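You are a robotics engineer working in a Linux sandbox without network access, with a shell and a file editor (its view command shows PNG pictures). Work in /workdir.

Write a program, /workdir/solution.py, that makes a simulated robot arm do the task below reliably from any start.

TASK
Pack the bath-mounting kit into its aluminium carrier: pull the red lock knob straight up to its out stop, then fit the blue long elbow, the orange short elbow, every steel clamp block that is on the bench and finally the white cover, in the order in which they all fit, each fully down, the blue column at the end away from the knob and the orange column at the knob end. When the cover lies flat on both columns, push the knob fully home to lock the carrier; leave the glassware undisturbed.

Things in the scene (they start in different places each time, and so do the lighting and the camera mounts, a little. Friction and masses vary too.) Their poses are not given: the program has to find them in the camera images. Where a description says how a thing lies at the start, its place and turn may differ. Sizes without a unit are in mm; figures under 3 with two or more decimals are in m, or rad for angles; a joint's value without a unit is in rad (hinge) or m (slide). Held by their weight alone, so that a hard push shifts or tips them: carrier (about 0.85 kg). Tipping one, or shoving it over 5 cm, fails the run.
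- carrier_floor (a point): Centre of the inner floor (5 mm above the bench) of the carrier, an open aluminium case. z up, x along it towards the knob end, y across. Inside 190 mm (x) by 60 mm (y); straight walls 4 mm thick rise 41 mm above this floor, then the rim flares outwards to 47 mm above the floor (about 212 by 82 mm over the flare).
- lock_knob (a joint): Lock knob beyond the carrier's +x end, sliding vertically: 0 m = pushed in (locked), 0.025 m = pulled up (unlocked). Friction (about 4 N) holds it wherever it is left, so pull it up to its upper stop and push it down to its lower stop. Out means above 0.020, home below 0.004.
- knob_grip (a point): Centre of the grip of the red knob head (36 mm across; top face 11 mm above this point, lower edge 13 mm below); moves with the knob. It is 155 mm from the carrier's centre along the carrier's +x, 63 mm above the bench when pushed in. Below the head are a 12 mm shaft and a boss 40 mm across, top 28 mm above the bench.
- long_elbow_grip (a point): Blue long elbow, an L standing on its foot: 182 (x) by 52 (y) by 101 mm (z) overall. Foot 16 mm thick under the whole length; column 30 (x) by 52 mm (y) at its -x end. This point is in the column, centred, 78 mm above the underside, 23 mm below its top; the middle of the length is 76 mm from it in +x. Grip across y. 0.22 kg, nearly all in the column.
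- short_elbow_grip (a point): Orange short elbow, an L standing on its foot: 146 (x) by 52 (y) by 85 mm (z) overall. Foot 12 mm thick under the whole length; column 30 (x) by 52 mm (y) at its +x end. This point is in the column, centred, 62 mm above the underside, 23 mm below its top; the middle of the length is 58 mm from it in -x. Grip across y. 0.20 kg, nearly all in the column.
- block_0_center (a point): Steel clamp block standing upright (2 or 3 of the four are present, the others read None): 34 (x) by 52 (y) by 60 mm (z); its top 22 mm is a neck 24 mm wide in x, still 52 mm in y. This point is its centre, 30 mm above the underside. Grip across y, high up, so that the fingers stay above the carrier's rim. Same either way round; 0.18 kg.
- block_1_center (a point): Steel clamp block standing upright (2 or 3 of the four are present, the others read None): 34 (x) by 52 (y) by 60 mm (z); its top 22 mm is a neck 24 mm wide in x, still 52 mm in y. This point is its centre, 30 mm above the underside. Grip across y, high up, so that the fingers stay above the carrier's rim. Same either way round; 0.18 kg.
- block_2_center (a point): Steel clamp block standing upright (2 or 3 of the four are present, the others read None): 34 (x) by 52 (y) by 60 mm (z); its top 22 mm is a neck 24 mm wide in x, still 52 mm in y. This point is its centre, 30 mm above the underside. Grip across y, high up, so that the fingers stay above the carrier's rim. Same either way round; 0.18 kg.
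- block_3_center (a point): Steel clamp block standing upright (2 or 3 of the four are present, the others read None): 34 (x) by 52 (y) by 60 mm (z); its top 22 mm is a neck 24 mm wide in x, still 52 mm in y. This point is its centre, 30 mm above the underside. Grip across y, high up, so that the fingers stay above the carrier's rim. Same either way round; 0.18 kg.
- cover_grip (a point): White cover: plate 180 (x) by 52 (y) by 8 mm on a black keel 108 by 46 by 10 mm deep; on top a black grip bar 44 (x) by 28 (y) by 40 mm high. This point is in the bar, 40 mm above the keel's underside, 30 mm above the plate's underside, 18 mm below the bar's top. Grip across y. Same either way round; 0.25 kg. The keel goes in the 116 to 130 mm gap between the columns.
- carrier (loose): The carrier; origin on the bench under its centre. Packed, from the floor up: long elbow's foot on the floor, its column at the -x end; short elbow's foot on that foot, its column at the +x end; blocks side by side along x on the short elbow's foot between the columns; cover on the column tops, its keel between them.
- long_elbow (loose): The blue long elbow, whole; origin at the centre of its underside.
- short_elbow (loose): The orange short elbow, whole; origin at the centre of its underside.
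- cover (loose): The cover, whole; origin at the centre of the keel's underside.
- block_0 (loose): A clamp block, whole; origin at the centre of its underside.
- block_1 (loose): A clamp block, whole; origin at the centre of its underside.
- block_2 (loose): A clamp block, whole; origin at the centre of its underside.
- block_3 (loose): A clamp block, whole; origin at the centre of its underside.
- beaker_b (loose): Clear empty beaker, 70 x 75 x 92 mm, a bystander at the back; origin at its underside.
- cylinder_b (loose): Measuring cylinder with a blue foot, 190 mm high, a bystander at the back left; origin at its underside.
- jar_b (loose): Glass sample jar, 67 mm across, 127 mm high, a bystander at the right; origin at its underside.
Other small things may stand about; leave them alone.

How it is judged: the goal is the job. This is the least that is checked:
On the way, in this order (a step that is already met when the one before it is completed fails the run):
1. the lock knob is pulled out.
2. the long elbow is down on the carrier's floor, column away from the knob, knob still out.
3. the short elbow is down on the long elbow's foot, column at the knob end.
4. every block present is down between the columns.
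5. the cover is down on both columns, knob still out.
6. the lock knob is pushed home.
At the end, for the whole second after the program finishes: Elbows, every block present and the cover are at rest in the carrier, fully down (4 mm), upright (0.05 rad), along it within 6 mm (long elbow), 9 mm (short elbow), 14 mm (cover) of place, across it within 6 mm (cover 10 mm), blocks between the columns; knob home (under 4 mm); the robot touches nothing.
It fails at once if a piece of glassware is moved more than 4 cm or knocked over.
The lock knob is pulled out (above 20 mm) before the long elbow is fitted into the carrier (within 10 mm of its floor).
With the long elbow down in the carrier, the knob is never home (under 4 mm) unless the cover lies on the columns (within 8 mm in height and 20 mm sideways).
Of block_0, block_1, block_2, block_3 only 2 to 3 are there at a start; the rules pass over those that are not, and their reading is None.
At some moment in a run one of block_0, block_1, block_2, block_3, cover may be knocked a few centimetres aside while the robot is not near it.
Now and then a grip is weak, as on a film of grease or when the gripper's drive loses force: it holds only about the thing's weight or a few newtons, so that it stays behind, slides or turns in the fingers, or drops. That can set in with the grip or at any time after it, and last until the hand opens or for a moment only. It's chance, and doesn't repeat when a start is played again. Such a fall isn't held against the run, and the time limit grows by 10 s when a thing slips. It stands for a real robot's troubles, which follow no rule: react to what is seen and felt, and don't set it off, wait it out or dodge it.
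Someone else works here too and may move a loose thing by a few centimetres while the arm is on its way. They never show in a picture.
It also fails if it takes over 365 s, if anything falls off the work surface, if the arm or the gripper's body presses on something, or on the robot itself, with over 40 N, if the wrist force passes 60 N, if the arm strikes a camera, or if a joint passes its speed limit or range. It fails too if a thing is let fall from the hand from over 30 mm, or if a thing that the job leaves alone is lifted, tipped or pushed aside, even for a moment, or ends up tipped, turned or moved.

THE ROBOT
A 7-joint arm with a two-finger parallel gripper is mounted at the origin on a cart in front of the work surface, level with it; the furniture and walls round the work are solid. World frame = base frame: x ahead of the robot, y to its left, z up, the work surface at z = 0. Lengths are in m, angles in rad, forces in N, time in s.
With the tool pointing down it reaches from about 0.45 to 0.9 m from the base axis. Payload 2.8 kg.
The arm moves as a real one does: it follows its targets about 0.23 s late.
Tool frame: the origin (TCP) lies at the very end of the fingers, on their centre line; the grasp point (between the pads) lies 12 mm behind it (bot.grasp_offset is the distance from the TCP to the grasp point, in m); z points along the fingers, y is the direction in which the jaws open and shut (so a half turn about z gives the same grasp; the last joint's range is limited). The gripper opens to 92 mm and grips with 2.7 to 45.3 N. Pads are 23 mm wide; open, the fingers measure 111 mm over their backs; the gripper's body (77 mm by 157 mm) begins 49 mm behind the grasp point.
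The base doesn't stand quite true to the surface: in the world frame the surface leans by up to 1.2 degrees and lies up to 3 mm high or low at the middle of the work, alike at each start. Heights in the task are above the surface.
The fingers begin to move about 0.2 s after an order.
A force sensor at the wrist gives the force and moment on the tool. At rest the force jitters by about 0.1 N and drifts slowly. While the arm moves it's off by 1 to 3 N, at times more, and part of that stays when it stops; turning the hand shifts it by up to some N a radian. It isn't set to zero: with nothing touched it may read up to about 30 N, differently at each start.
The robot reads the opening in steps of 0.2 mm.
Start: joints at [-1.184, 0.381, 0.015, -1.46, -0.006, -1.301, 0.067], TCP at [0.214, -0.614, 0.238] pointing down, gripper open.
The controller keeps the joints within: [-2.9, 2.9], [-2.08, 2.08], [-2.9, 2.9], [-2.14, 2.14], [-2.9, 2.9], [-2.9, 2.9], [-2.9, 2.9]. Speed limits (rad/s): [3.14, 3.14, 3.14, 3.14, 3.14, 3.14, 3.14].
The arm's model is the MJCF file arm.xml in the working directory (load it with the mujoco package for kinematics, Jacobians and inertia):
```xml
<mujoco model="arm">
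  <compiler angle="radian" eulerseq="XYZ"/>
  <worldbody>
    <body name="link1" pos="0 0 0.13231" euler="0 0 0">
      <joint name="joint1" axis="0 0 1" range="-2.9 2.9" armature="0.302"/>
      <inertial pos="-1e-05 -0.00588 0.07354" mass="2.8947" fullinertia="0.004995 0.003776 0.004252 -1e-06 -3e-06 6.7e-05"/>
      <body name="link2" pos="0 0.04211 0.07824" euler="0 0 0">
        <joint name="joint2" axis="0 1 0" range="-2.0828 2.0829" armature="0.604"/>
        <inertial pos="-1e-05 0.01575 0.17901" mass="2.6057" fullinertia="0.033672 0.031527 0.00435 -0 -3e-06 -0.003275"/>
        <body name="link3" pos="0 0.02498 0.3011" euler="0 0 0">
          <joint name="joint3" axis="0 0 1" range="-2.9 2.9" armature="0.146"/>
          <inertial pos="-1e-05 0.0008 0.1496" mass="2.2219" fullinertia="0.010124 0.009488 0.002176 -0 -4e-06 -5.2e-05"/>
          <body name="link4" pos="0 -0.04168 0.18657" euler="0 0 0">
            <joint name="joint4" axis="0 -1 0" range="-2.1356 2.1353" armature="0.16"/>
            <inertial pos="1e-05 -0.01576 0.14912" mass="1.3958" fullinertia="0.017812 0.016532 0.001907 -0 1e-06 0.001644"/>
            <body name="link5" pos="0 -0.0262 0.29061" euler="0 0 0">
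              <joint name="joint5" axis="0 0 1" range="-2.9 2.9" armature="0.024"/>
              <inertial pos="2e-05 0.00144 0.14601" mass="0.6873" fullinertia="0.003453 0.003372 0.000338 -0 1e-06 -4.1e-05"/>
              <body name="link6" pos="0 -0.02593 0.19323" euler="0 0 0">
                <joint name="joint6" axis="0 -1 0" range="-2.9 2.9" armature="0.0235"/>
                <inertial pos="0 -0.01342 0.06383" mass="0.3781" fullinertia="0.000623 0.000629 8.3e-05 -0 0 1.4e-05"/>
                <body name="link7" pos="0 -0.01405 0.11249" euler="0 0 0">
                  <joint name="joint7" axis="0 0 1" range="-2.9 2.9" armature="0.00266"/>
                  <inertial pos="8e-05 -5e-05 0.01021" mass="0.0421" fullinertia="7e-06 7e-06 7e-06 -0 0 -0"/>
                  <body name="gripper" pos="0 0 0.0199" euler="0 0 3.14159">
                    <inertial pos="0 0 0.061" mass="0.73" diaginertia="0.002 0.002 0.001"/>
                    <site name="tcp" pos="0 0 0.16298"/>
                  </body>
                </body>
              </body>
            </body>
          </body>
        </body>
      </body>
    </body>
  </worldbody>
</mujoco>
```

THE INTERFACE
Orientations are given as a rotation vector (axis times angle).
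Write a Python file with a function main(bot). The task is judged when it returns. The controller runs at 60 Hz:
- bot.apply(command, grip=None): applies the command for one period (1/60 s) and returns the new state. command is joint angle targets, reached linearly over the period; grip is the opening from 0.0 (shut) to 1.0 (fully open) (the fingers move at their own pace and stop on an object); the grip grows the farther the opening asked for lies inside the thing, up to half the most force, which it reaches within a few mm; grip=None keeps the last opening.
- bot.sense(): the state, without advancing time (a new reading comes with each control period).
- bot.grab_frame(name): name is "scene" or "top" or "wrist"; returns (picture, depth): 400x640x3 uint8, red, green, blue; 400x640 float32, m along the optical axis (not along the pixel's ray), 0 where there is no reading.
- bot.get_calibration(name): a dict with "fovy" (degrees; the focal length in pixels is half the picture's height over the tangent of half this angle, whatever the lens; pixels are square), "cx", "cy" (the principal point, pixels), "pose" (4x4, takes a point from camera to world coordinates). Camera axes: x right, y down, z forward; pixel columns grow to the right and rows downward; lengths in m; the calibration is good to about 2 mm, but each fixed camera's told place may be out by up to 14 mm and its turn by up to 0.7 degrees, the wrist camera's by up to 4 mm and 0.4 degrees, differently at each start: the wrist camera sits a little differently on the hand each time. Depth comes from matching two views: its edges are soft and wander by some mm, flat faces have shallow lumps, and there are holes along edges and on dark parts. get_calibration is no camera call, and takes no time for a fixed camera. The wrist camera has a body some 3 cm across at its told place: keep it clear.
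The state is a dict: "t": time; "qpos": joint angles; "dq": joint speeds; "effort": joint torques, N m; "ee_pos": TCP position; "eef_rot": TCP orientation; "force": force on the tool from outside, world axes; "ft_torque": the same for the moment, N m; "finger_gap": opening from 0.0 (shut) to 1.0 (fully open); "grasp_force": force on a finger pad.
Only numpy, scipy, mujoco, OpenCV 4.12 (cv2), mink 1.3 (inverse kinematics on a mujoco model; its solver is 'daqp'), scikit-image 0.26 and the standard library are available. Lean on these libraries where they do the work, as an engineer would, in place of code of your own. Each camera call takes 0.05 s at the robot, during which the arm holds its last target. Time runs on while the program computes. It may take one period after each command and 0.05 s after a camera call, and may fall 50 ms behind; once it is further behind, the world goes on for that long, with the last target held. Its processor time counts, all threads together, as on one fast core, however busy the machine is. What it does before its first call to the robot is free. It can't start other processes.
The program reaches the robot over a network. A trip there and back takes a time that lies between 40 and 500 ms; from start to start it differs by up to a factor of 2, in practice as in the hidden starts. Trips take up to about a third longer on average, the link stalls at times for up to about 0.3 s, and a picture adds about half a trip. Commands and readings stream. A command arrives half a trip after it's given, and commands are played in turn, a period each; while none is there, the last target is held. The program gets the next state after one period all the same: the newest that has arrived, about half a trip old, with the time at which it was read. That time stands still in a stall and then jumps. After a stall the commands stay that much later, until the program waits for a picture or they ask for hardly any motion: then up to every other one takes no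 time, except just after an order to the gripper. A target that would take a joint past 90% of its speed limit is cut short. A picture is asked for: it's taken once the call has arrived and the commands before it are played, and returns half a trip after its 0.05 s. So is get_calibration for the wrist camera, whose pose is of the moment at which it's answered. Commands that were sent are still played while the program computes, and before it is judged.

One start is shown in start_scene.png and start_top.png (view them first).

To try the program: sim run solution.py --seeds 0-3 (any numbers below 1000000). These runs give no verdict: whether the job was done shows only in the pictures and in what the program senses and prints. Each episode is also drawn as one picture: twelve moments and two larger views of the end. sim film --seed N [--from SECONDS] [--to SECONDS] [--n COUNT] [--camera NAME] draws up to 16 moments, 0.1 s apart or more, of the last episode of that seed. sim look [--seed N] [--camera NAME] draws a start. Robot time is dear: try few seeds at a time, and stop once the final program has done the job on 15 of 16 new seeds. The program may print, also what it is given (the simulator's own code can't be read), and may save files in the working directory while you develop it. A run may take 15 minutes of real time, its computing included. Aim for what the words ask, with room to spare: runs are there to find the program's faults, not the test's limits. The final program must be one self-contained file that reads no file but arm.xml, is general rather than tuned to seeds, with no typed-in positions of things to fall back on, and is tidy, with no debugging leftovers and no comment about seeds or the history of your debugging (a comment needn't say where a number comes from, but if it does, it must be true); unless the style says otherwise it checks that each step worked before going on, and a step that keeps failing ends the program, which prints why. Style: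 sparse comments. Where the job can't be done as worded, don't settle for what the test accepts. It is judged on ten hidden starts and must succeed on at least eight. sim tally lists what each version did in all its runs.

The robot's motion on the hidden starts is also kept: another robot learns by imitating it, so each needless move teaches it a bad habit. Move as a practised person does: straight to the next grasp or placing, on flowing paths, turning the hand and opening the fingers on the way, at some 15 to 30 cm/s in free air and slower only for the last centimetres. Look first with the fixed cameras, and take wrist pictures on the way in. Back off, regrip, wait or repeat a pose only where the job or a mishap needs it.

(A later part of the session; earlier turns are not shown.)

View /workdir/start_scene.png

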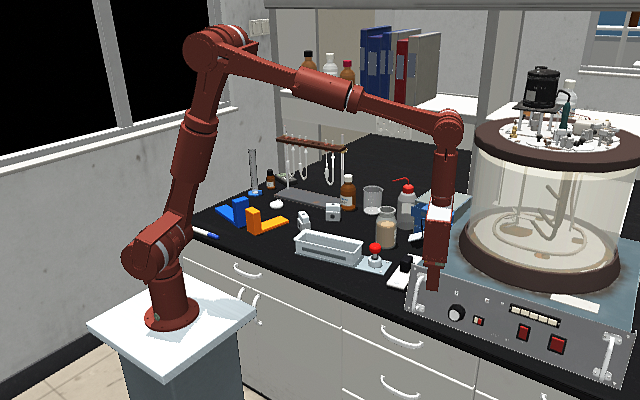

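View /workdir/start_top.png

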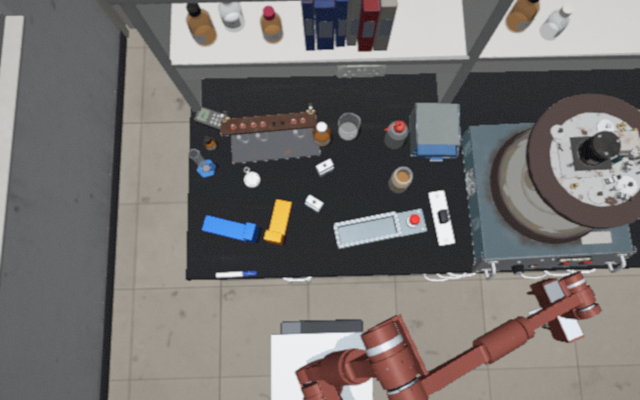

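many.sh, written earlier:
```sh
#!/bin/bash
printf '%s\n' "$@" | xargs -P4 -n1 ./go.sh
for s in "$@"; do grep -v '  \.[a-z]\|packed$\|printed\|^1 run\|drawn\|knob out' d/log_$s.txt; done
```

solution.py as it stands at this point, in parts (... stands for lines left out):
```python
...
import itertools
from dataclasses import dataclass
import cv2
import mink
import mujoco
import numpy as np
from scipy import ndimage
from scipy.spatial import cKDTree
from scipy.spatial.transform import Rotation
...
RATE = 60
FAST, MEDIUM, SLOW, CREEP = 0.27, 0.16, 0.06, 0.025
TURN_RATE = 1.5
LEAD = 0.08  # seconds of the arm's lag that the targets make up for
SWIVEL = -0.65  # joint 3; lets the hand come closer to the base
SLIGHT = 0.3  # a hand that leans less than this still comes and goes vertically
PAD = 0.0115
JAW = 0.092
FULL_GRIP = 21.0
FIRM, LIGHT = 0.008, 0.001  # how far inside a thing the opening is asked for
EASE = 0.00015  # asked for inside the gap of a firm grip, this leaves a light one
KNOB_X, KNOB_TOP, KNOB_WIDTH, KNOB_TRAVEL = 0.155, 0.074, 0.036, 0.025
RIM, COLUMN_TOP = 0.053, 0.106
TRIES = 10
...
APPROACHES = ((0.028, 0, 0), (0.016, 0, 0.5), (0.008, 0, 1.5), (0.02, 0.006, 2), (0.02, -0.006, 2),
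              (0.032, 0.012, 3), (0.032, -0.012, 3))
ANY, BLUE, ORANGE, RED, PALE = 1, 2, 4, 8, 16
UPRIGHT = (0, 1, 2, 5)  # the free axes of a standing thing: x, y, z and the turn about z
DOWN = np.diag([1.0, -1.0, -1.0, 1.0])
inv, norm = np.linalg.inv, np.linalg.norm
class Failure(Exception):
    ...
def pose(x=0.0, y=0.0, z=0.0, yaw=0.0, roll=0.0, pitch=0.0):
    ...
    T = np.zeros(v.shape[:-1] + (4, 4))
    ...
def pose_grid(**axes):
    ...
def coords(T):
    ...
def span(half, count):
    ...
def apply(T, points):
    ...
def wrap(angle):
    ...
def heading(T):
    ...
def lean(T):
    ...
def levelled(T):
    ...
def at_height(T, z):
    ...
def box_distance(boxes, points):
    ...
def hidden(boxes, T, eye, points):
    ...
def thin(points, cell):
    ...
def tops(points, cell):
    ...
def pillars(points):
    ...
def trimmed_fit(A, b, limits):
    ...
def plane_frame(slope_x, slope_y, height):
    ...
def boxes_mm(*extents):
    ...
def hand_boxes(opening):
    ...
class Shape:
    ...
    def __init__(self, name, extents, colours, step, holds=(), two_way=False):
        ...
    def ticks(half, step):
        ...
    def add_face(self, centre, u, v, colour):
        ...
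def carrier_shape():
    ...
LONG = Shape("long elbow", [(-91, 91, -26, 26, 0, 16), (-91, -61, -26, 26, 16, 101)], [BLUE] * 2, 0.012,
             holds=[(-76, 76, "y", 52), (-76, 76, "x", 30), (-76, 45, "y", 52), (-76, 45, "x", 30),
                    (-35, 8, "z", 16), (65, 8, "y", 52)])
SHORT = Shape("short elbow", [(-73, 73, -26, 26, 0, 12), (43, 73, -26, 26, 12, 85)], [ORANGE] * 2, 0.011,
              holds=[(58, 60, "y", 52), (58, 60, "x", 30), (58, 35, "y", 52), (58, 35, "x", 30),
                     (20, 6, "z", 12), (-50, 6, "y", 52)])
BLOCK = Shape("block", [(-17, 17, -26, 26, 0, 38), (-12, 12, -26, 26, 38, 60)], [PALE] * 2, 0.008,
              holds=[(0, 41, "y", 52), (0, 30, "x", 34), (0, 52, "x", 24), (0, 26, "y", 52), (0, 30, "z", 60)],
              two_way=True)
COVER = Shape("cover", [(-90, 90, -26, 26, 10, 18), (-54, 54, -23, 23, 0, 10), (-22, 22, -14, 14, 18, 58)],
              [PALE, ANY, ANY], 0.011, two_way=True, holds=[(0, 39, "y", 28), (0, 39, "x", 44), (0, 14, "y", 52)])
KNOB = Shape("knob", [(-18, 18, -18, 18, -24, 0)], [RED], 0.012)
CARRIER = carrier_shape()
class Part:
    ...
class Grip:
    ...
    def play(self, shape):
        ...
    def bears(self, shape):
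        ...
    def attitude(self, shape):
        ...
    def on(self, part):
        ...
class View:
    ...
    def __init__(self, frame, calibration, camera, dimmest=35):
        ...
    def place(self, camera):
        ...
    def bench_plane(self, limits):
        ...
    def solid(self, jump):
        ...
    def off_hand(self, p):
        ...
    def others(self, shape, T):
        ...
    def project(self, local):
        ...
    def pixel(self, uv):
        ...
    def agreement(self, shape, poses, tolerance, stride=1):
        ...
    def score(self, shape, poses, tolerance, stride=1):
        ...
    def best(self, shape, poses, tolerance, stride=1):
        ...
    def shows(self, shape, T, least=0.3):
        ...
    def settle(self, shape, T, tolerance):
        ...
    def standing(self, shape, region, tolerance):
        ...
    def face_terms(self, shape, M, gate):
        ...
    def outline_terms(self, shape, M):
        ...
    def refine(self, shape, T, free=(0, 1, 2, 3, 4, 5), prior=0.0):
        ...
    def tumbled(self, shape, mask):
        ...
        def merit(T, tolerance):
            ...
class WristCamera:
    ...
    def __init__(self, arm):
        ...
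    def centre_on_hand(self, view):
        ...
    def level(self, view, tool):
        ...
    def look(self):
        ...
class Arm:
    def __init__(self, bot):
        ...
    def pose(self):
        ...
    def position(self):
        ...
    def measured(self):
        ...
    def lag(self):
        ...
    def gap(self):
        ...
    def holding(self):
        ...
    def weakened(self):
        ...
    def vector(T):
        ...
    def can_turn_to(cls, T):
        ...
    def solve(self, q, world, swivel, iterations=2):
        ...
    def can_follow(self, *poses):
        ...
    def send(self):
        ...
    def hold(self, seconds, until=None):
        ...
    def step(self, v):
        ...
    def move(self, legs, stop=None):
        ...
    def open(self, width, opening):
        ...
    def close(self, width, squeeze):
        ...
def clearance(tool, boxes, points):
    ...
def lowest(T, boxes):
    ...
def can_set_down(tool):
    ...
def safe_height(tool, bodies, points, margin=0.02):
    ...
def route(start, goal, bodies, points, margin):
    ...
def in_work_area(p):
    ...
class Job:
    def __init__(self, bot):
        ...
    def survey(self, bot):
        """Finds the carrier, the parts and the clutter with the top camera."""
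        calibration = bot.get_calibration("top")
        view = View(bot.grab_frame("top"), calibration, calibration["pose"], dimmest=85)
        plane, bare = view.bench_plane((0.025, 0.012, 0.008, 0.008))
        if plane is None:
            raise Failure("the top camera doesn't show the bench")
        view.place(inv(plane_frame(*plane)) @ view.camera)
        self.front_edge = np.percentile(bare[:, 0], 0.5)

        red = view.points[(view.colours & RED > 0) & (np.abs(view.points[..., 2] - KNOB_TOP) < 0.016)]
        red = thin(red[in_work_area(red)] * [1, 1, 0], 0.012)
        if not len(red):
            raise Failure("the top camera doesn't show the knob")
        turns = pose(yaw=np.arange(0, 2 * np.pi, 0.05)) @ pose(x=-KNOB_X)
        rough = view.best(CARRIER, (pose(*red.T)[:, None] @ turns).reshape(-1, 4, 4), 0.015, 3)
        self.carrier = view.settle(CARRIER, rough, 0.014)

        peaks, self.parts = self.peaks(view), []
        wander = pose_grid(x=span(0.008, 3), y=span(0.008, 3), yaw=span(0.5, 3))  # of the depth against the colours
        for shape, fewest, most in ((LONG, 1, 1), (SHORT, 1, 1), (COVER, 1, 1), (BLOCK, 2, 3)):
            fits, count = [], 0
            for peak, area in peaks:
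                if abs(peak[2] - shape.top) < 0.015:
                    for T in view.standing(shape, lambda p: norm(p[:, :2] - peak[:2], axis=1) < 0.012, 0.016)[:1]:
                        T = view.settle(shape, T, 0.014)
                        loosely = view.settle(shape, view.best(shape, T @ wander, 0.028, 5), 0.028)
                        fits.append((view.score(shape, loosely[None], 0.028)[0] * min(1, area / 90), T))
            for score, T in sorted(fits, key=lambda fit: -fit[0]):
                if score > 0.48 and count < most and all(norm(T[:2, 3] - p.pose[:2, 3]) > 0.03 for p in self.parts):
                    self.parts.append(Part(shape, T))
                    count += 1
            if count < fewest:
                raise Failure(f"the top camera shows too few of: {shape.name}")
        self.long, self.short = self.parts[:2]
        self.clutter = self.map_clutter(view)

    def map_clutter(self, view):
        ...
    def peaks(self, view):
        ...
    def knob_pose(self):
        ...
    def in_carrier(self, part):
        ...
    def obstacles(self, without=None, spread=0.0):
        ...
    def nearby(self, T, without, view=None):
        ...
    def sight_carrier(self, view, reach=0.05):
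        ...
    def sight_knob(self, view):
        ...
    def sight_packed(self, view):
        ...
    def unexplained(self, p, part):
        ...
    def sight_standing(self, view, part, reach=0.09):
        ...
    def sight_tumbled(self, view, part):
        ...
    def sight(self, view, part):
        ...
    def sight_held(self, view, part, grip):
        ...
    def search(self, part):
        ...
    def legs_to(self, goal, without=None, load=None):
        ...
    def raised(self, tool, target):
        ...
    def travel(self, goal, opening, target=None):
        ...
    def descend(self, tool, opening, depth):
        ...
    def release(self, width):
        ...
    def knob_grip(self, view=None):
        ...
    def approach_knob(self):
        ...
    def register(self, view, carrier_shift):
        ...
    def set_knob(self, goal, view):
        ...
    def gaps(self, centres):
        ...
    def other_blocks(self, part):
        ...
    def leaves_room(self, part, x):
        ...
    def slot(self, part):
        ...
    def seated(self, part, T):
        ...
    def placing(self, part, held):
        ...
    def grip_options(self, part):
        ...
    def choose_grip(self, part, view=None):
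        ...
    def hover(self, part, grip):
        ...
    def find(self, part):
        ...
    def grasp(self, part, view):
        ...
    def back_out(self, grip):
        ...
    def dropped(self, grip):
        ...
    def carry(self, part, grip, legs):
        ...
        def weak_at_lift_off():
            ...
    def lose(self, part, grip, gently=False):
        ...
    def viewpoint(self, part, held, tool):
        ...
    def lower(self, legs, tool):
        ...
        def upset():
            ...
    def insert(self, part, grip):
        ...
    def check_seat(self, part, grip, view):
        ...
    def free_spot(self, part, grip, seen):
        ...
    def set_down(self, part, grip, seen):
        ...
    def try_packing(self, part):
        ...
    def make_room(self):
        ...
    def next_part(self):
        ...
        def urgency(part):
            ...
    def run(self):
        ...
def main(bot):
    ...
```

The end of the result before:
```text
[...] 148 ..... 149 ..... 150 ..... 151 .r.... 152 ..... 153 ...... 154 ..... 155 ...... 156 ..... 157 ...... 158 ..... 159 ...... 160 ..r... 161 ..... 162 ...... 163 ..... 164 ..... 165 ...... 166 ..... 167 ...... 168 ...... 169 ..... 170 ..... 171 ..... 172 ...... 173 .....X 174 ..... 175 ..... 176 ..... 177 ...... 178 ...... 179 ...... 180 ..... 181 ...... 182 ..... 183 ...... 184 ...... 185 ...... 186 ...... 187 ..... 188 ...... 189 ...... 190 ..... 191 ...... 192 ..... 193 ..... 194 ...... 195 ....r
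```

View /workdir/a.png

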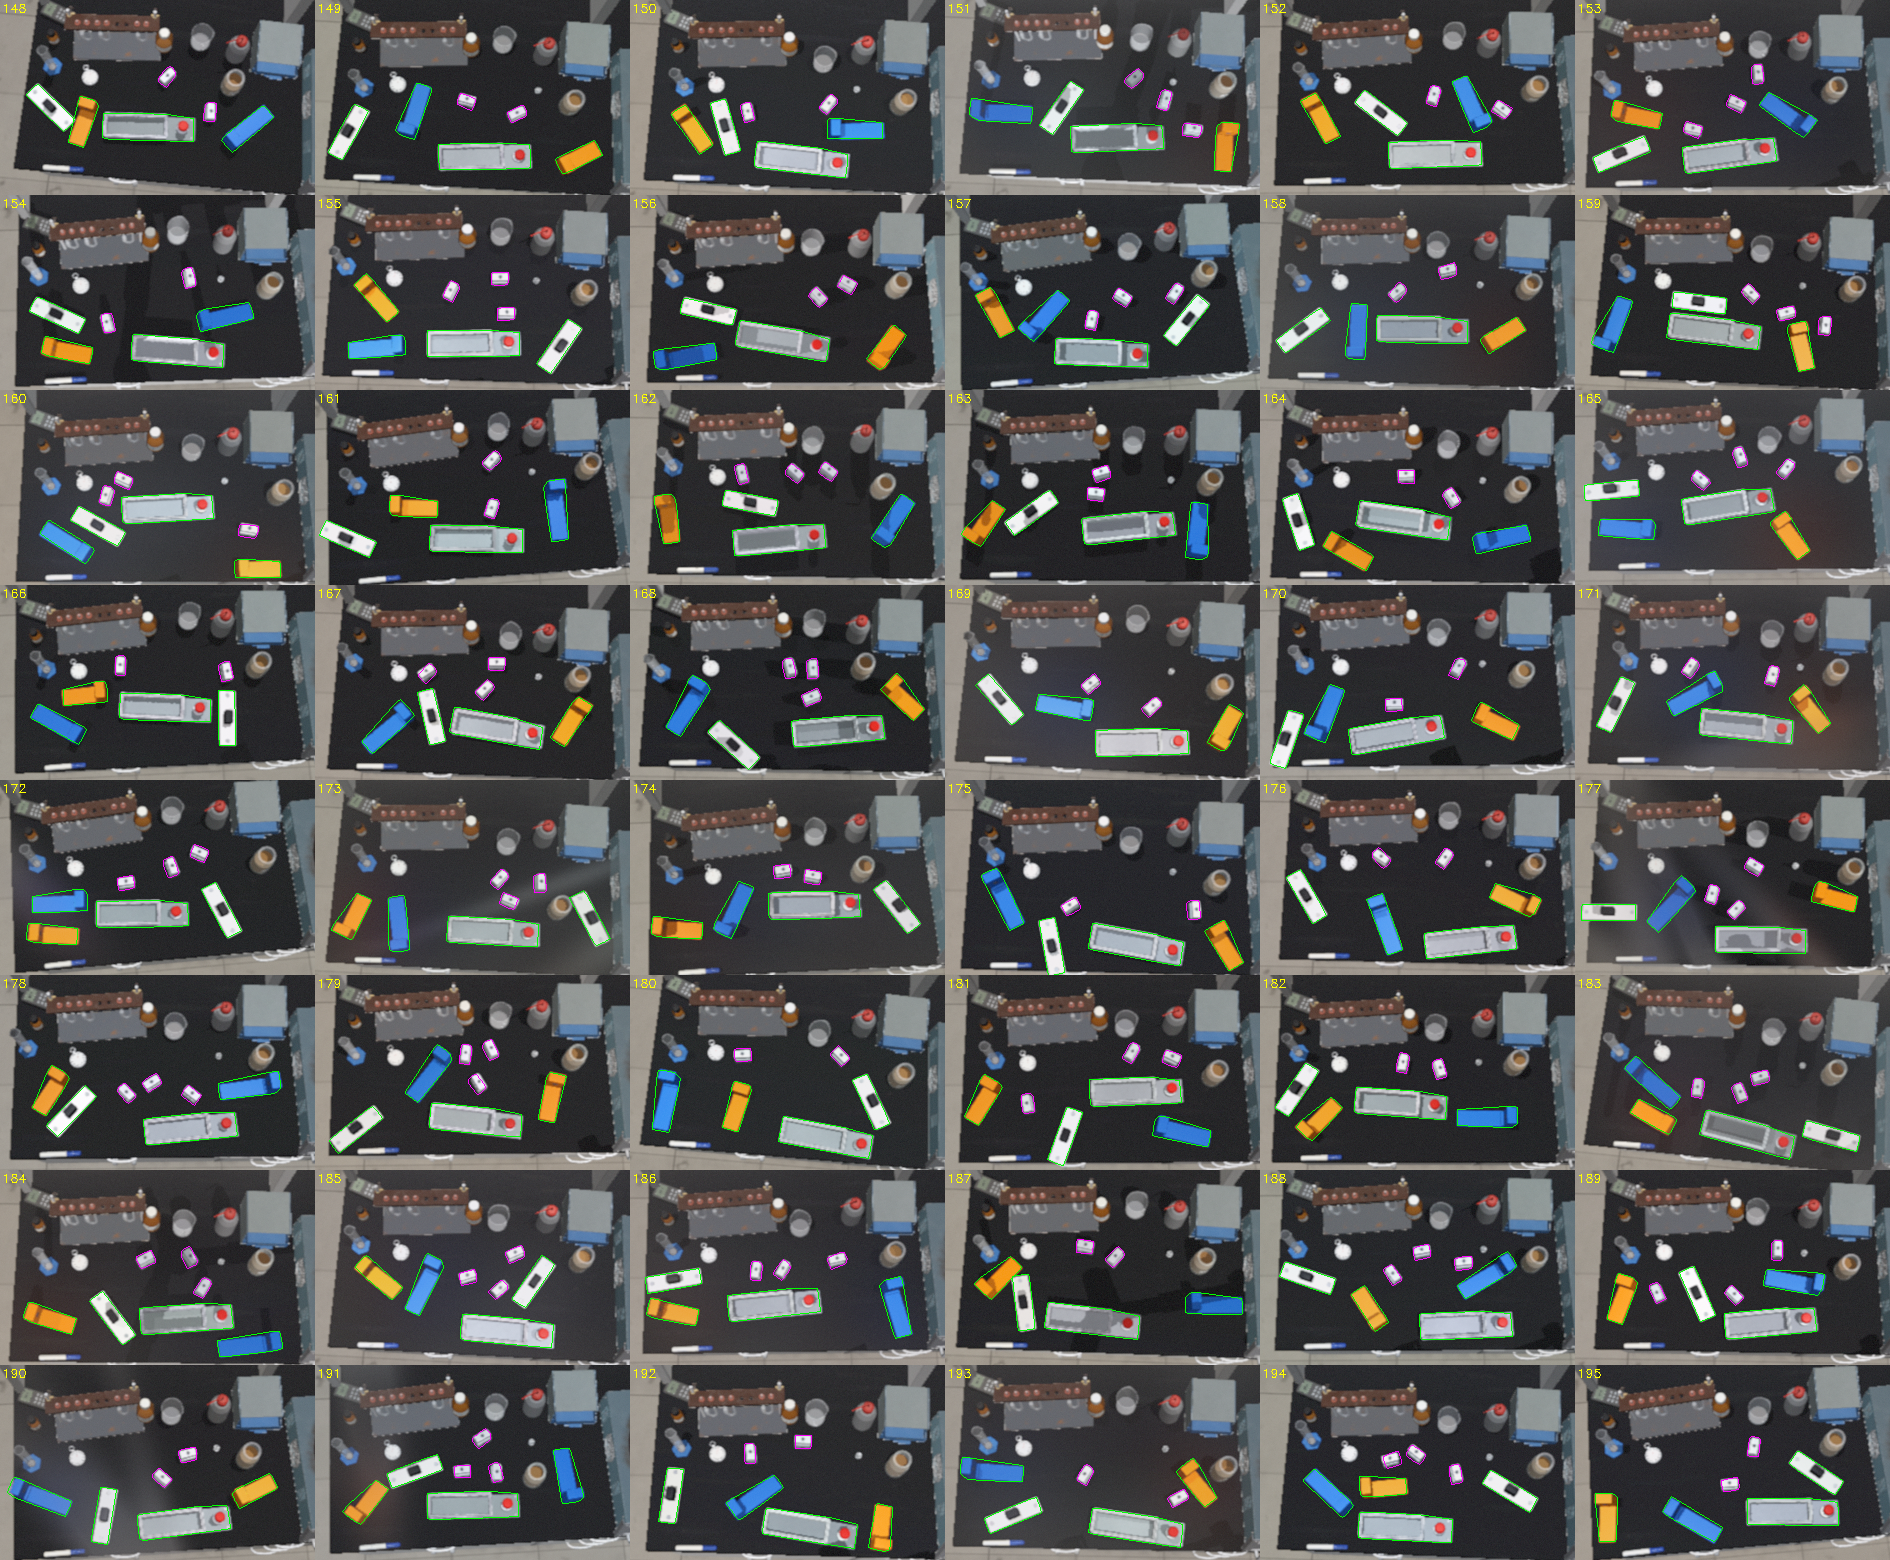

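```bash
cd /workdir && sed -i 's/if score > 0.48 and count/if score > 0.52 and count/' solution.py && diff d/v2.py solution.py; cat tail.py replay.py many.sh; ./many.sh 705 173 704 714 >/dev/null 2>&1; for s in 705 173 704 714; do echo == $s; cut -c1-170 d/log_$s.txt | tail -70; done
```

```text
748a749
>         wander = pose_grid(x=span(0.008, 3), y=span(0.008, 3), yaw=span(0.5, 3))  # of the depth against the colours
755c756,757
<                         fits.append((view.score(shape, T[None], 0.028)[0] * min(1, area / 110), T))
---
>                         loosely = view.settle(shape, view.best(shape, T @ wander, 0.028, 5), 0.028)
>                         fits.append((view.score(shape, loosely[None], 0.028)[0] * min(1, area / 90), T))
757c759
<                 if score > 0.35 and count < most and all(norm(T[:2, 3] - p.pose[:2, 3]) > 0.03 for p in self.parts):
---
>                 if score > 0.52 and count < most and all(norm(T[:2, 3] - p.pose[:2, 3]) > 0.03 for p in self.parts):

import pickle as _pk, time as _tm
_main=main
np.set_printoptions(precision=1,suppress=True,linewidth=170)
def _c(T):
    v=coords(T);return np.r_[v[:3]*1e3,np.degrees(v[3:])]
class _Rec:
    def __init__(s,b): s.b=b;s.f=open('d/r_%s.pkl'%TAG,'wb');s.buf=[];s.t=0
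    def put(s,*a,flush=False):
        s.buf.append(a)
        if flush or len(s.buf)>10: _pk.dump(s.buf,s.f);s.f.flush();s.buf=[]
    def sense(s): r=s.b.sense();s.put('sense',r);return r
    def get_calibration(s,n): r=s.b.get_calibration(n);s.put('cal',n,r);return r
    def grab_frame(s,n): 
        r=s.b.grab_frame(n);s.put('frame',n,r,flush=True)
        if s.f.tell()>5e7: s.f=open(s.f.name+'+','wb')
        return r
    def apply(s,q,g=None): r=s.b.apply(q,g);s.t=r['t'];s.put('apply',np.array(q),g,r);return r
_p=print
def print(*a): _p('%5.1f'%_R.t,*a,flush=True)
def _wrap(c,n,f):
    o=getattr(c,n)
    def w(*a,**k):
        r=o(*a,**k);f(r,*a);return r
    setattr(c,n,w)
def _ag(v,sh,T): return '%.2f/%.2f'%tuple(x[0] for x in v.agreement(sh,T[None],.003))
_wrap(Job,'sight_carrier',lambda r,j,v,*a:print('  .carrier',r,_c(j.carrier)[:4],_ag(v,CARRIER,j.carrier)))
_wrap(Job,'sight_knob',lambda r,j,v:print('  .knob',r,'%.1f'%(j.knob*1e3)))
_wrap(Job,'sight',lambda r,j,v,p:print('  .sight',p.shape.name,r,_c(p.pose),_ag(v,p.shape,p.pose)))
_wrap(Job,'sight_held',lambda r,j,v,p,g:print('  .held',None if r is None else '%s %s'%(_c(g.tool@r),_ag(v,p.shape,j.arm.pose@r))))
_wrap(Job,'check_seat',lambda r,j,p,e,v:print('  .seat',p.shape.name,_c(inv(j.carrier)@p.pose),_ag(v,p.shape,p.pose)))
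_wrap(Job,'sight_packed',lambda r,j,v:print('  .packed',r,*['%s %s'%(_c(inv(j.carrier)@p.pose)[:2],_ag(v,p.shape,p.pose)) for p in j.parts if p.seat is not None]))
_wrap(Job,'grasp',lambda g,j,p,v:g and print('  .grip' if g.direct and g.aside==0 and abs(coords(g.tool@DOWN)[5])<.01 else 'GRIP',p.shape.name,_c(g.tool@DOWN),round(g.opening,3),g.aside,g.direct))
def main(bot):
    global _R
    _R=_Rec(bot)
    try: _main(_R)
    except Exception:
        import traceback;_p(traceback.format_exc())
    _R.grab_frame('wrist')
from plot import *
class Replay:
    def __init__(s,t): s.L=load(t);s.i=0;s.last=s.L[0][1];s.cmds=[];s.nf=0
    def sense(s):
        if s.L[s.i][0]=='sense': s.last=s.L[s.i][1];s.i+=1
        elif s.L[s.i][0]=='apply': s.last=s.L[s.i][3]
        return s.last
    def get_calibration(s,n):
        s.i+=1;return [l[2] for l in s.L if l[0]=='cal' and l[1]==n][0]
    def grab_frame(s,n):
        while s.L[s.i][0]!='frame': s.i+=1
        s.i+=1;s.nf+=1;return s.L[s.i-1][2]
    def apply(s,q,g=None):
        if s.L[s.i][0]=='apply': s.last=s.L[s.i][3];s.i+=1
        return s.last
def views(j,t):
    import solution as S
    L=load(t)
    for i,l in enumerate(L[:-1]):
        if l[0]=='frame' and l[1]=='wrist':
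            s=L[i+1][-1];yield s['t'],S.View(l[2],j.camera.calibration,S.inv(j.arm.bench)@tool(s)@j.camera.tilt@j.camera.mount),S.inv(j.arm.bench)@tool(s)
#!/bin/bash
printf '%s\n' "$@" | xargs -P4 -n1 ./go.sh
for s in "$@"; do grep -v '  \.[a-z]\|packed$\|printed\|^1 run\|drawn\|knob out' d/log_$s.txt; done
== 705
seed 705: ran (69.56 s, 0.41 s of it while the program computed)
  peaks (forces smoothed over 0.04 s; joint_speed as a share of its limit): {'wrist_N': 20.37, 'joint_speed': 0.59}; upsets: ['long_elbow was moved 32 mm at 8.5 s', 'bloc
  printed:
      3.6   .carrier True [448.8  42.3   0.  -97.5] 0.37/0.00
      3.6   .knob True 0.0
      7.1   .knob True 25.2
      7.1 knob out
      9.4   .sight long elbow True [442.9 257.9  -0.2  82.4   0.    0. ] 0.84/0.03
     11.7   .grip long elbow [-76.    0.   64.5 180.    0.    0. ] 0.08 0 True
     15.2   .carrier True [446.8  41.5  -0.2 -97.2] 0.30/0.00
     15.2   .packed True
     15.2   .held [-0.2 -0.8  0.5 -0.3  0.  -0.2] 0.44/0.01
     17.9   .seat long elbow [-0.9  0.2  5.3  0.1  0.   0. ] 0.38/0.00
     17.9 long elbow packed
     20.5   .sight short elbow True [ 437.8 -320.     0.1  113.4    0.     0. ] 0.75/0.06
     22.5   .grip short elbow [58.   0.  48.5 -0.   0.   0. ] 0.08 0 True
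     26.1   .carrier True [447.8  41.9  -0.2 -97.4] 0.38/0.01
     26.1   .packed True [-0.9  0.2] 0.28/0.00
     26.1   .held [-0.3  0.8  0.8 -0.2  0.2  0.1] 0.49/0.01
     29.5   .seat short elbow [17.3 -0.  21.5 -0.2 -0.1  0. ] 0.46/0.00
     29.5 short elbow packed
     31.2   .sight block True [561.3  -2.1  -0.3 175.6   0.    0. ] 0.86/0.03
     35.3   .grip block [  0.    0.   29.5 180.    0.    0. ] 0.08 0 True
     37.3   .carrier True [446.9  41.2  -0.4 -97.3] 0.24/0.00
     37.3   .packed True [-0.9  0.2] 0.26/0.00 [17.2 -0. ] 0.37/0.02
     37.3   .held [ 0.4  0.   0.3  0.   0.  -0.2] 0.84/0.06
     40.5   .seat block [-27.    0.2  33.6  -0.1  -0.    0. ] 0.70/0.04
     40.5 block packed
     42.4   .sight block True [652.1  76.6  -0.2  34.1   0.    0. ] 0.86/0.01
     47.3   .grip block [  0.    0.   29.5 180.    0.    0. ] 0.08 0 True
     49.0   .carrier True [447.3  42.3  -0.2 -97.5] 0.34/0.00
     49.0   .packed True [-1.2  0.2] 0.07/0.00 [16.9 -0. ] 0.72/0.01 [-27.2   0.2] 0.84/0.05
     49.0   .held [ 0.4 -0.   0.4 -0.   0.  -0.3] 0.88/0.01
     52.5   .seat block [  24.6    0.3   33.5 -179.9   -0.    -0. ] 0.74/0.01
     52.5 block packed
     55.0   .sight cover True [589.2 276.9  -0.5  59.5   0.    0. ] 0.82/0.09
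     57.0   .grip cover [  0.    0.   27.5 180.    0.    0. ] 0.056 0 True
     59.3   .carrier True [447.2  41.6  -0.1 -97.2] 0.29/0.00
     59.3   .packed True [-1.   0.2] 0.16/0.01 [16.9 -0. ] 0.20/0.00 [26.5  0.3] 0.44/0.05 [-9.2  0.2] 0.30/0.10
     59.3   .held [-0.3 -0.   0.6 -0.   0.  -0. ] 0.64/0.04
     61.5   .seat cover [  -1.6    0.    96.3 -180.     0.1   -0.1] 0.64/0.04
     61.5 cover packed
     63.5   .carrier True [447.9  41.8  -0.  -96.6] 0.24/0.00
     63.5   .knob True 25.1
     63.5   .packed True [-1.   0.2] 0.00/0.00 [16.9 -0. ] 0.25/0.03 [-1.6  0. ] 0.11/0.00 [26.5  0.3] 0.00/0.00 [-27.2   0.2] 0.00/0.00
     67.0   .knob True 0.5
     67.9 knob home: the kit is packed and locked
seed 705 drawn, picture: /workdir/pics/film_187_705.png
1 run
== 173
seed 173: ran (86.08 s, 1.3 s of it while the program computed)
  peaks (forces smoothed over 0.04 s; joint_speed as a share of its limit): {'wrist_N': 18.21, 'joint_speed': 0.59}
  printed:
      3.0   .carrier True [456.  -69.2  -0.1 -90. ] 0.29/0.00
      3.0   .knob True 0.2
      6.4   .knob True 25.3
      6.4 knob out
      9.1   .sight long elbow True [466.4 202.6  -0.2  11.2   0.    0. ] 1.00/0.00
     11.2   .grip long elbow [-76.    0.   64.5  -0.    0.    0. ] 0.08 0 True
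     13.5   .carrier True [455.1 -67.3  -0.2 -90.2] 0.38/0.00
     13.5   .packed True
     13.5   .held [ 0.1  0.1  0.4 -0.1 -0.2 -0. ] 0.89/0.01
     16.1   .seat long elbow [-1.   0.1  5.4  0.  -0.   0.1] 0.89/0.01
     16.1 long elbow packed
     18.6   .sight short elbow True [485.7 352.1  -0.2 159.    0.    0. ] 0.99/0.01
     20.6   .grip short elbow [ 58.    0.   48.5 180.    0.    0. ] 0.08 0 True
     23.5   .carrier True [454.9 -67.2   0.2 -90.3] 0.26/0.00
     23.5   .packed True [-0.9  0.1] 0.38/0.11
     23.5   .held [ 0.7 -0.6  0.4  0.1 -0.1 -0. ] 0.99/0.00
     26.9   .seat short elbow [17.3  0.  21.3  0.1 -0.  -0. ] 0.99/0.01
     26.9 short elbow packed
     29.4   .sight block True [ 560.1 -162.    -0.2  158.5    0.     0. ] 0.88/0.01
     31.4   .grip block [  0.    0.   29.5 180.    0.    0. ] 0.08 0 True
     31.8 the grip on the block feels weak; gripping it again
     35.9   .carrier True [455.6 -66.7  -0.3 -90.4] 0.36/0.01
     35.9   .packed True [-0.9  0.1] 0.01/0.00 [17.2  0. ] 0.79/0.03
     35.9   .held [-1.3 -0.   0.9 -0.   0.   0.1] 0.87/0.04
     39.0   .seat block [ -40.3    0.2   33.7 -180.    -0.    -0.1] 0.87/0.04
     39.0 block packed
     41.2   .sight block True [ 634.  -125.6   -0.    47.6    0.     0. ] 0.86/0.03
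     43.1   .grip block [  0.    0.   43.5 180.    0.    0. ] 0.08 0 True
     44.7   .carrier True [455.  -66.9  -0.1 -90.2] 0.36/0.00
     44.7   .packed True [-0.9  0.1] 0.06/0.00 [17.2  0. ] 0.74/0.00 [-42.3   0.2] 0.61/0.07
     44.7   .held [-0.1  0.   0.5  0.   0.  -0.1] 0.88/0.01
     48.1   .seat block [  -2.6    0.1   33.4 -180.     0.    -0. ] 0.87/0.04
     48.1 block packed
     50.2   .sight block True [ 626.8 -260.7    0.2   91.4    0.     0. ] 0.76/0.04
     52.2 GRIP block [ -3.    0.   29.9 180.    0.  -15. ] 0.08 0 True
     54.3   .carrier True [456.4 -65.9  -0.8 -89.8] 0.26/0.00
     54.3   .packed True [-0.9  0.1] 0.04/0.02 [17.2  0. ] 0.56/0.01 [-40.3   0.2] 0.44/0.08 [-2.6  0.1] 0.84/0.05
     54.3   .held [-0.4  0.   0.3 -0.   0.  -0.3] 0.77/0.02
     57.8   .seat block [  37.6    0.    34.  -180.     0.1   -0.2] 0.78/0.00
     57.8 block packed
     62.3   .sight cover True [ 517.4 -432.4    0.3   26.3    0.     0. ] 0.79/0.07
     64.8 GRIP cover [  0.    0.   35.5 -90.    0.    0. ] 0.076 -0.012 False
     67.9   .held [ 0.   0.1  0.4  0.  -0.3  0. ] 0.74/0.05
     72.1   .sight cover True [ 591.4 -148.9    0.1   59.6    0.     0. ] 0.82/0.05
     74.2   .grip cover [  0.    0.   27.5 180.    0.    0. ] 0.056 0 True
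     76.1   .carrier True [454.5 -66.3  -0.3 -90.2] 0.23/0.00
     76.1   .packed True [-0.4  0.1] 0.12/0.00 [17.2  0. ] 0.14/0.00 [37.3  0. ] 0.44/0.00 [-38.3   0.2] 0.38/0.00 [-1.5  0.1] 0.41/0.00
     76.1   .held [-0.6  0.   0.7 -0.   0.  -0.1] 0.61/0.03
     78.2   .seat cover [  -0.9    0.3   96.6 -180.     0.    -0.1] 0.61/0.04
     78.2 cover packed
     79.9   .carrier True [456.4 -66.8  -0.  -89.7] 0.24/0.00
     79.9   .knob True 25.3
     79.9   .packed True [-0.4  0.1] 0.00/0.00 [17.2  0. ] 0.27/0.01 [-0.9  0.3] 0.11/0.00 [37.3  0. ] 0.00/0.00 [-38.3   0.2] 0.00/0.00 [-1.5  0.1] 0.00/0.00
     83.4   .knob True 0.7
     84.3 knob home: the kit is packed and locked
seed 173 drawn, picture: /workdir/pics/film_186_173.png
1 run
== 704
seed 704: ran (82.28 s, 0.55 s of it while the program computed)
  peaks (forces smoothed over 0.04 s; joint_speed as a share of its limit): {'wrist_N': 22.67, 'joint_speed': 0.62}; upsets: ['long_elbow was moved 15 mm at 9.4 s', 'bloc
  printed:
      3.1   .carrier True [413.5 -89.7  -0.1 -83.4] 0.24/0.00
      3.1   .knob True 0.4
      7.0   .knob True 25.6
      7.0 knob out
     10.5   .sight long elbow True [529.7 310.9  -0.4 176.7   0.    0. ] 0.72/0.01
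     12.9   .grip long elbow [-76.    0.   64.5 180.    0.    0. ] 0.08 0 True
     15.7   .carrier True [411.5 -87.9  -0.4 -83.8] 0.41/0.02
     15.7   .packed True
     15.7   .held [-0.  -0.2  0.6 -0.1  0.3  0.2] 0.39/0.01
     18.9   .seat long elbow [-0.5  0.   5.8 -0.  -0.   0.1] 0.34/0.01
     18.9 long elbow packed
     21.7   .sight short elbow True [529.5 189.3  -0.2 165.3   0.    0. ] 0.99/0.01
     24.1   .grip short elbow [ 58.    0.   48.5 180.    0.    0. ] 0.08 0 True
     27.0   .carrier True [412.4 -87.1  -0.8 -83.4] 0.25/0.00
     27.0   .packed True [-0.5  0. ] 0.49/0.00
     27.0   .held [-0.1 -0.2  0.4 -0.2 -0.1 -0.1] 0.98/0.02
     31.4   .seat short elbow [17.9 -0.4 22.3  0.1 -0.1 -0.1] 0.99/0.01
     31.4 short elbow packed
     33.8   .sight block True [ 584.3 -208.     0.1    9.6    0.     0. ] 0.88/0.00
     36.0   .grip block [ 0.   0.  29.5 -0.   0.   0. ] 0.08 0 True
     38.3   .carrier True [412.2 -87.7  -0.2 -83.4] 0.35/0.00
     38.3   .packed True [-0.5  0. ] 0.25/0.00 [17.9 -0.4] 0.42/0.02
     38.3   .held [-0.1 -0.   0.8 -0.   0.  -0.3] 0.85/0.05
     41.8   .seat block [ -39.1    0.5   33.8 -180.    -0.1    0. ] 0.43/0.00
     41.8 block packed
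     44.0   .sight block True [508.7 113.8   0.2 143.    0.    0. ] 0.83/0.00
     46.6   .grip block [ 0.   0.  29.5 -0.   0.   0. ] 0.08 0 True
     48.7   .carrier True [412.2 -87.5   0.1 -83.3] 0.22/0.00
     48.7   .packed True [-0.5  0. ] 0.25/0.00 [17.9 -0.4] 0.22/0.00 [-39.2   0.5] 0.83/0.01
     48.7   .held [-0.1 -0.   0.4 -0.   0.  -0. ] 0.87/0.03
     51.9   .seat block [  -0.3    0.4   33.7 -179.9   -0.     0. ] 0.71/0.00
     51.9 block packed
     54.2   .sight block True [687.9 -99.1   0.2 123.3   0.    0. ] 0.85/0.03
     56.6   .grip block [ 0.   0.  29.5 -0.   0.   0. ] 0.08 0 True
     58.8   .carrier True [412.6 -89.3   0.  -83.5] 0.27/0.00
     58.8   .packed True [-0.5  0. ] 0.19/0.04 [16.1 -0.4] 0.16/0.00 [-2.3  0.4] 0.78/0.06 [-41.2   0.5] 0.86/0.00
     58.8   .held [ 0.6  0.   0.5 -0.   0.  -0.2] 0.85/0.03
     62.3   .seat block [ 37.    1.5  32.9 180.   -0.2  -0.1] 0.72/0.00
     62.3 block packed
     64.7   .sight cover True [ 410.3 -380.9    0.5   51.8    0.     0. ] 0.87/0.04
     66.9   .grip cover [ 0.   0.  27.5 -0.   0.   0. ] 0.056 0 True
     67.2 the grip on the cover feels weak; gripping it again
     71.4   .carrier True [412.8 -88.7  -0.3 -83.4] 0.15/0.00
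     71.4   .packed True [-0.5  0. ] 0.13/0.01 [16.1 -0.4] 0.09/0.00 [-2.3  0.4] 0.42/0.00 [-41.2   0.5] 0.36/0.01 [39.   1.5] 0.32/0.00
     71.4   .held [-0.6  0.   0.4 -0.   0.  -0.2] 0.55/0.04
     73.8   .seat cover [  -0.8    0.1   96.7 -180.    -0.    -0.2] 0.54/0.04
     73.8 cover packed
     75.8   .carrier True [413.5 -87.4   0.  -83.5] 0.24/0.00
     75.8   .knob True 25.3
     75.8   .packed True [-0.5  0. ] 0.00/0.00 [16.1 -0.4] 0.00/0.00 [-0.7  0.1] 0.29/0.00 [-2.3  0.4] 0.00/0.00 [-41.2   0.5] 0.00/0.00 [39.   1.5] 0.00/0.00
     79.6   .knob True -0.3
     80.5 knob home: the kit is packed and locked
seed 704 drawn, picture: /workdir/pics/film_188_704.png
1 run
== 714
seed 714: ran (90.36 s, 0.81 s of it while the program computed)
  peaks (forces smoothed over 0.04 s; joint_speed as a share of its limit): {'wrist_N': 8.85, 'joint_speed': 0.51}
  printed:
      3.5   .carrier True [ 563.8 -123.3   -0.   -83.6] 0.38/0.00
      3.5   .knob True -0.4
      7.3   .knob True 24.8
      7.3 knob out
     11.1   .sight long elbow True [507.5 330.2  -0.2 -84.6   0.    0. ] 1.00/0.00
     13.3   .grip long elbow [-76.    0.   64.5  -0.    0.    0. ] 0.08 0 True
     16.5   .carrier True [ 563.  -122.5   -0.1  -83.7] 0.38/0.00
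     16.5   .packed True
     16.5   .held [-0.3  0.1 -0.2 -0.1 -0.  -0.1] 0.90/0.00
     19.3   .seat long elbow [-0.6  0.7  4.8 -0.  -0.2 -0.1] 0.90/0.00
     19.3 long elbow packed
     21.8   .sight short elbow True [514.4 114.   -0.7  23.5   0.    0. ] 0.82/0.00
     24.0   .grip short elbow [58.   0.  48.5 -0.   0.   0. ] 0.08 0 True
     26.5   .carrier True [ 563.2 -122.     0.1  -83.9] 0.41/0.00
     26.5   .packed True [-0.6  0.7] 0.44/0.00
     26.5   .held None
     26.5 setting the short elbow down for a fresh grip
     28.7   .held [ 0.   0.2  0.1  0.  -0.2  0.1] 0.46/0.03
     32.6   .sight short elbow True [530.1 118.3  -0.1 -89.8   0.    0. ] 0.80/0.01
     34.8   .grip short elbow [58.   0.  48.5 -0.   0.   0. ] 0.08 0 True
     36.9   .carrier True [ 562.9 -121.8   -0.   -83.5] 0.40/0.01
     36.9   .packed True [-0.6  0.7] 0.39/0.00
     36.9   .held [ 0.5  0.5 -0.3  0.3 -0.3  0.3] 0.46/0.08
     40.5   .seat short elbow [17.4 -0.1 20.8 -0.6 -0.1  0.2] 0.50/0.00
     40.5 short elbow packed
     44.2   .sight block True [ 692.2 -180.4   -0.5  121.7    0.     0. ] 0.87/0.02
     46.4   .grip block [ 0.   0.  37.5 -0.   0.   0. ] 0.08 0 True
     48.4   .carrier True [ 562.4 -122.7    0.3  -83.9] 0.38/0.00
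     48.4   .packed True [-0.4  0.7] 0.22/0.02 [17.4 -0.1] 0.37/0.12
     48.4   .held [-0.4 -0.   0.  -0.   0.   0.2] 0.78/0.12
     51.7   .seat block [ -39.9    0.2   32.3 -180.     0.    -0.1] 0.41/0.01
     51.7 block packed
     55.1   .sight block True [670.4  -4.1  -0.6 160.5   0.    0. ] 0.88/0.02
     57.5 GRIP block [ -3.    0.   29.9 180.    0.  -15. ] 0.08 0 True
     60.0   .carrier True [ 563.2 -120.4   -0.3  -83.7] 0.32/0.00
     60.0   .packed True [-0.4  0.7] 0.05/0.02 [16.9 -0.1] 0.75/0.02 [-39.9   0.2] 0.52/0.06
     60.0   .held [ 1.6 -0.  -0.2 -0.   0.  -0.8] 0.85/0.00
     63.8   .seat block [  -1.4    0.6   32.2 -180.    -0.    -0. ] 0.84/0.03
     63.8 block packed
     65.7   .sight block True [710.5 -90.8  -0.5  40.7   0.    0. ] 0.88/0.01
     67.8   .grip block [  0.    0.   43.5 180.    0.    0. ] 0.08 0 True
     69.6   .carrier True [ 562.8 -121.2    0.3  -83.7] 0.28/0.00
     69.6   .packed True [0.3 0.7] 0.11/0.00 [16.7 -0.1] 0.57/0.00 [-1.4  0.6] 0.83/0.07 [-39.    0.2] 0.76/0.04
     69.6   .held [-0.3 -0.  -0.  -0.   0.   0.1] 0.86/0.02
     73.5   .seat block [  37.6    0.5   32.4 -180.    -0.     0. ] 0.48/0.00
     73.5 block packed
     75.7   .sight cover True [ 445.  -336.1   -0.    71.5    0.     0. ] 0.83/0.08
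     77.8   .grip cover [  0.    0.   27.5 180.    0.    0. ] 0.056 0 True
     80.0   .carrier True [ 562.3 -121.8    0.2  -83.8] 0.28/0.00
     80.0   .packed True [0.3 0.7] 0.13/0.01 [16.7 -0.1] 0.14/0.00 [35.8  0.5] 0.47/0.00 [-0.8  0.6] 0.44/0.00 [-39.3   0.2] 0.41/0.00
     80.0   .held [-0.2 -0.   0.2 -0.   0.   0.1] 0.66/0.03
     82.3   .seat cover [ -1.    0.5  95.5 180.   -0.    0. ] 0.65/0.03
     82.3 cover packed
     84.1   .carrier True [ 564.1 -122.9    0.1  -83.7] 0.24/0.00
     84.1   .knob True 24.6
     84.1   .packed True [0.3 0.7] 0.00/0.00 [16.7 -0.1] 0.26/0.01 [-1.   0.5] 0.15/0.00 [35.8  0.5] 0.00/0.00 [-0.8  0.6] 0.00/0.00 [-39.3   0.2] 0.00/0.00
     87.8   .knob True -0.4
     88.6 knob home: the kit is packed and locked
seed 714 drawn, picture: /workdir/pics/film_189_714.png
1 run
```

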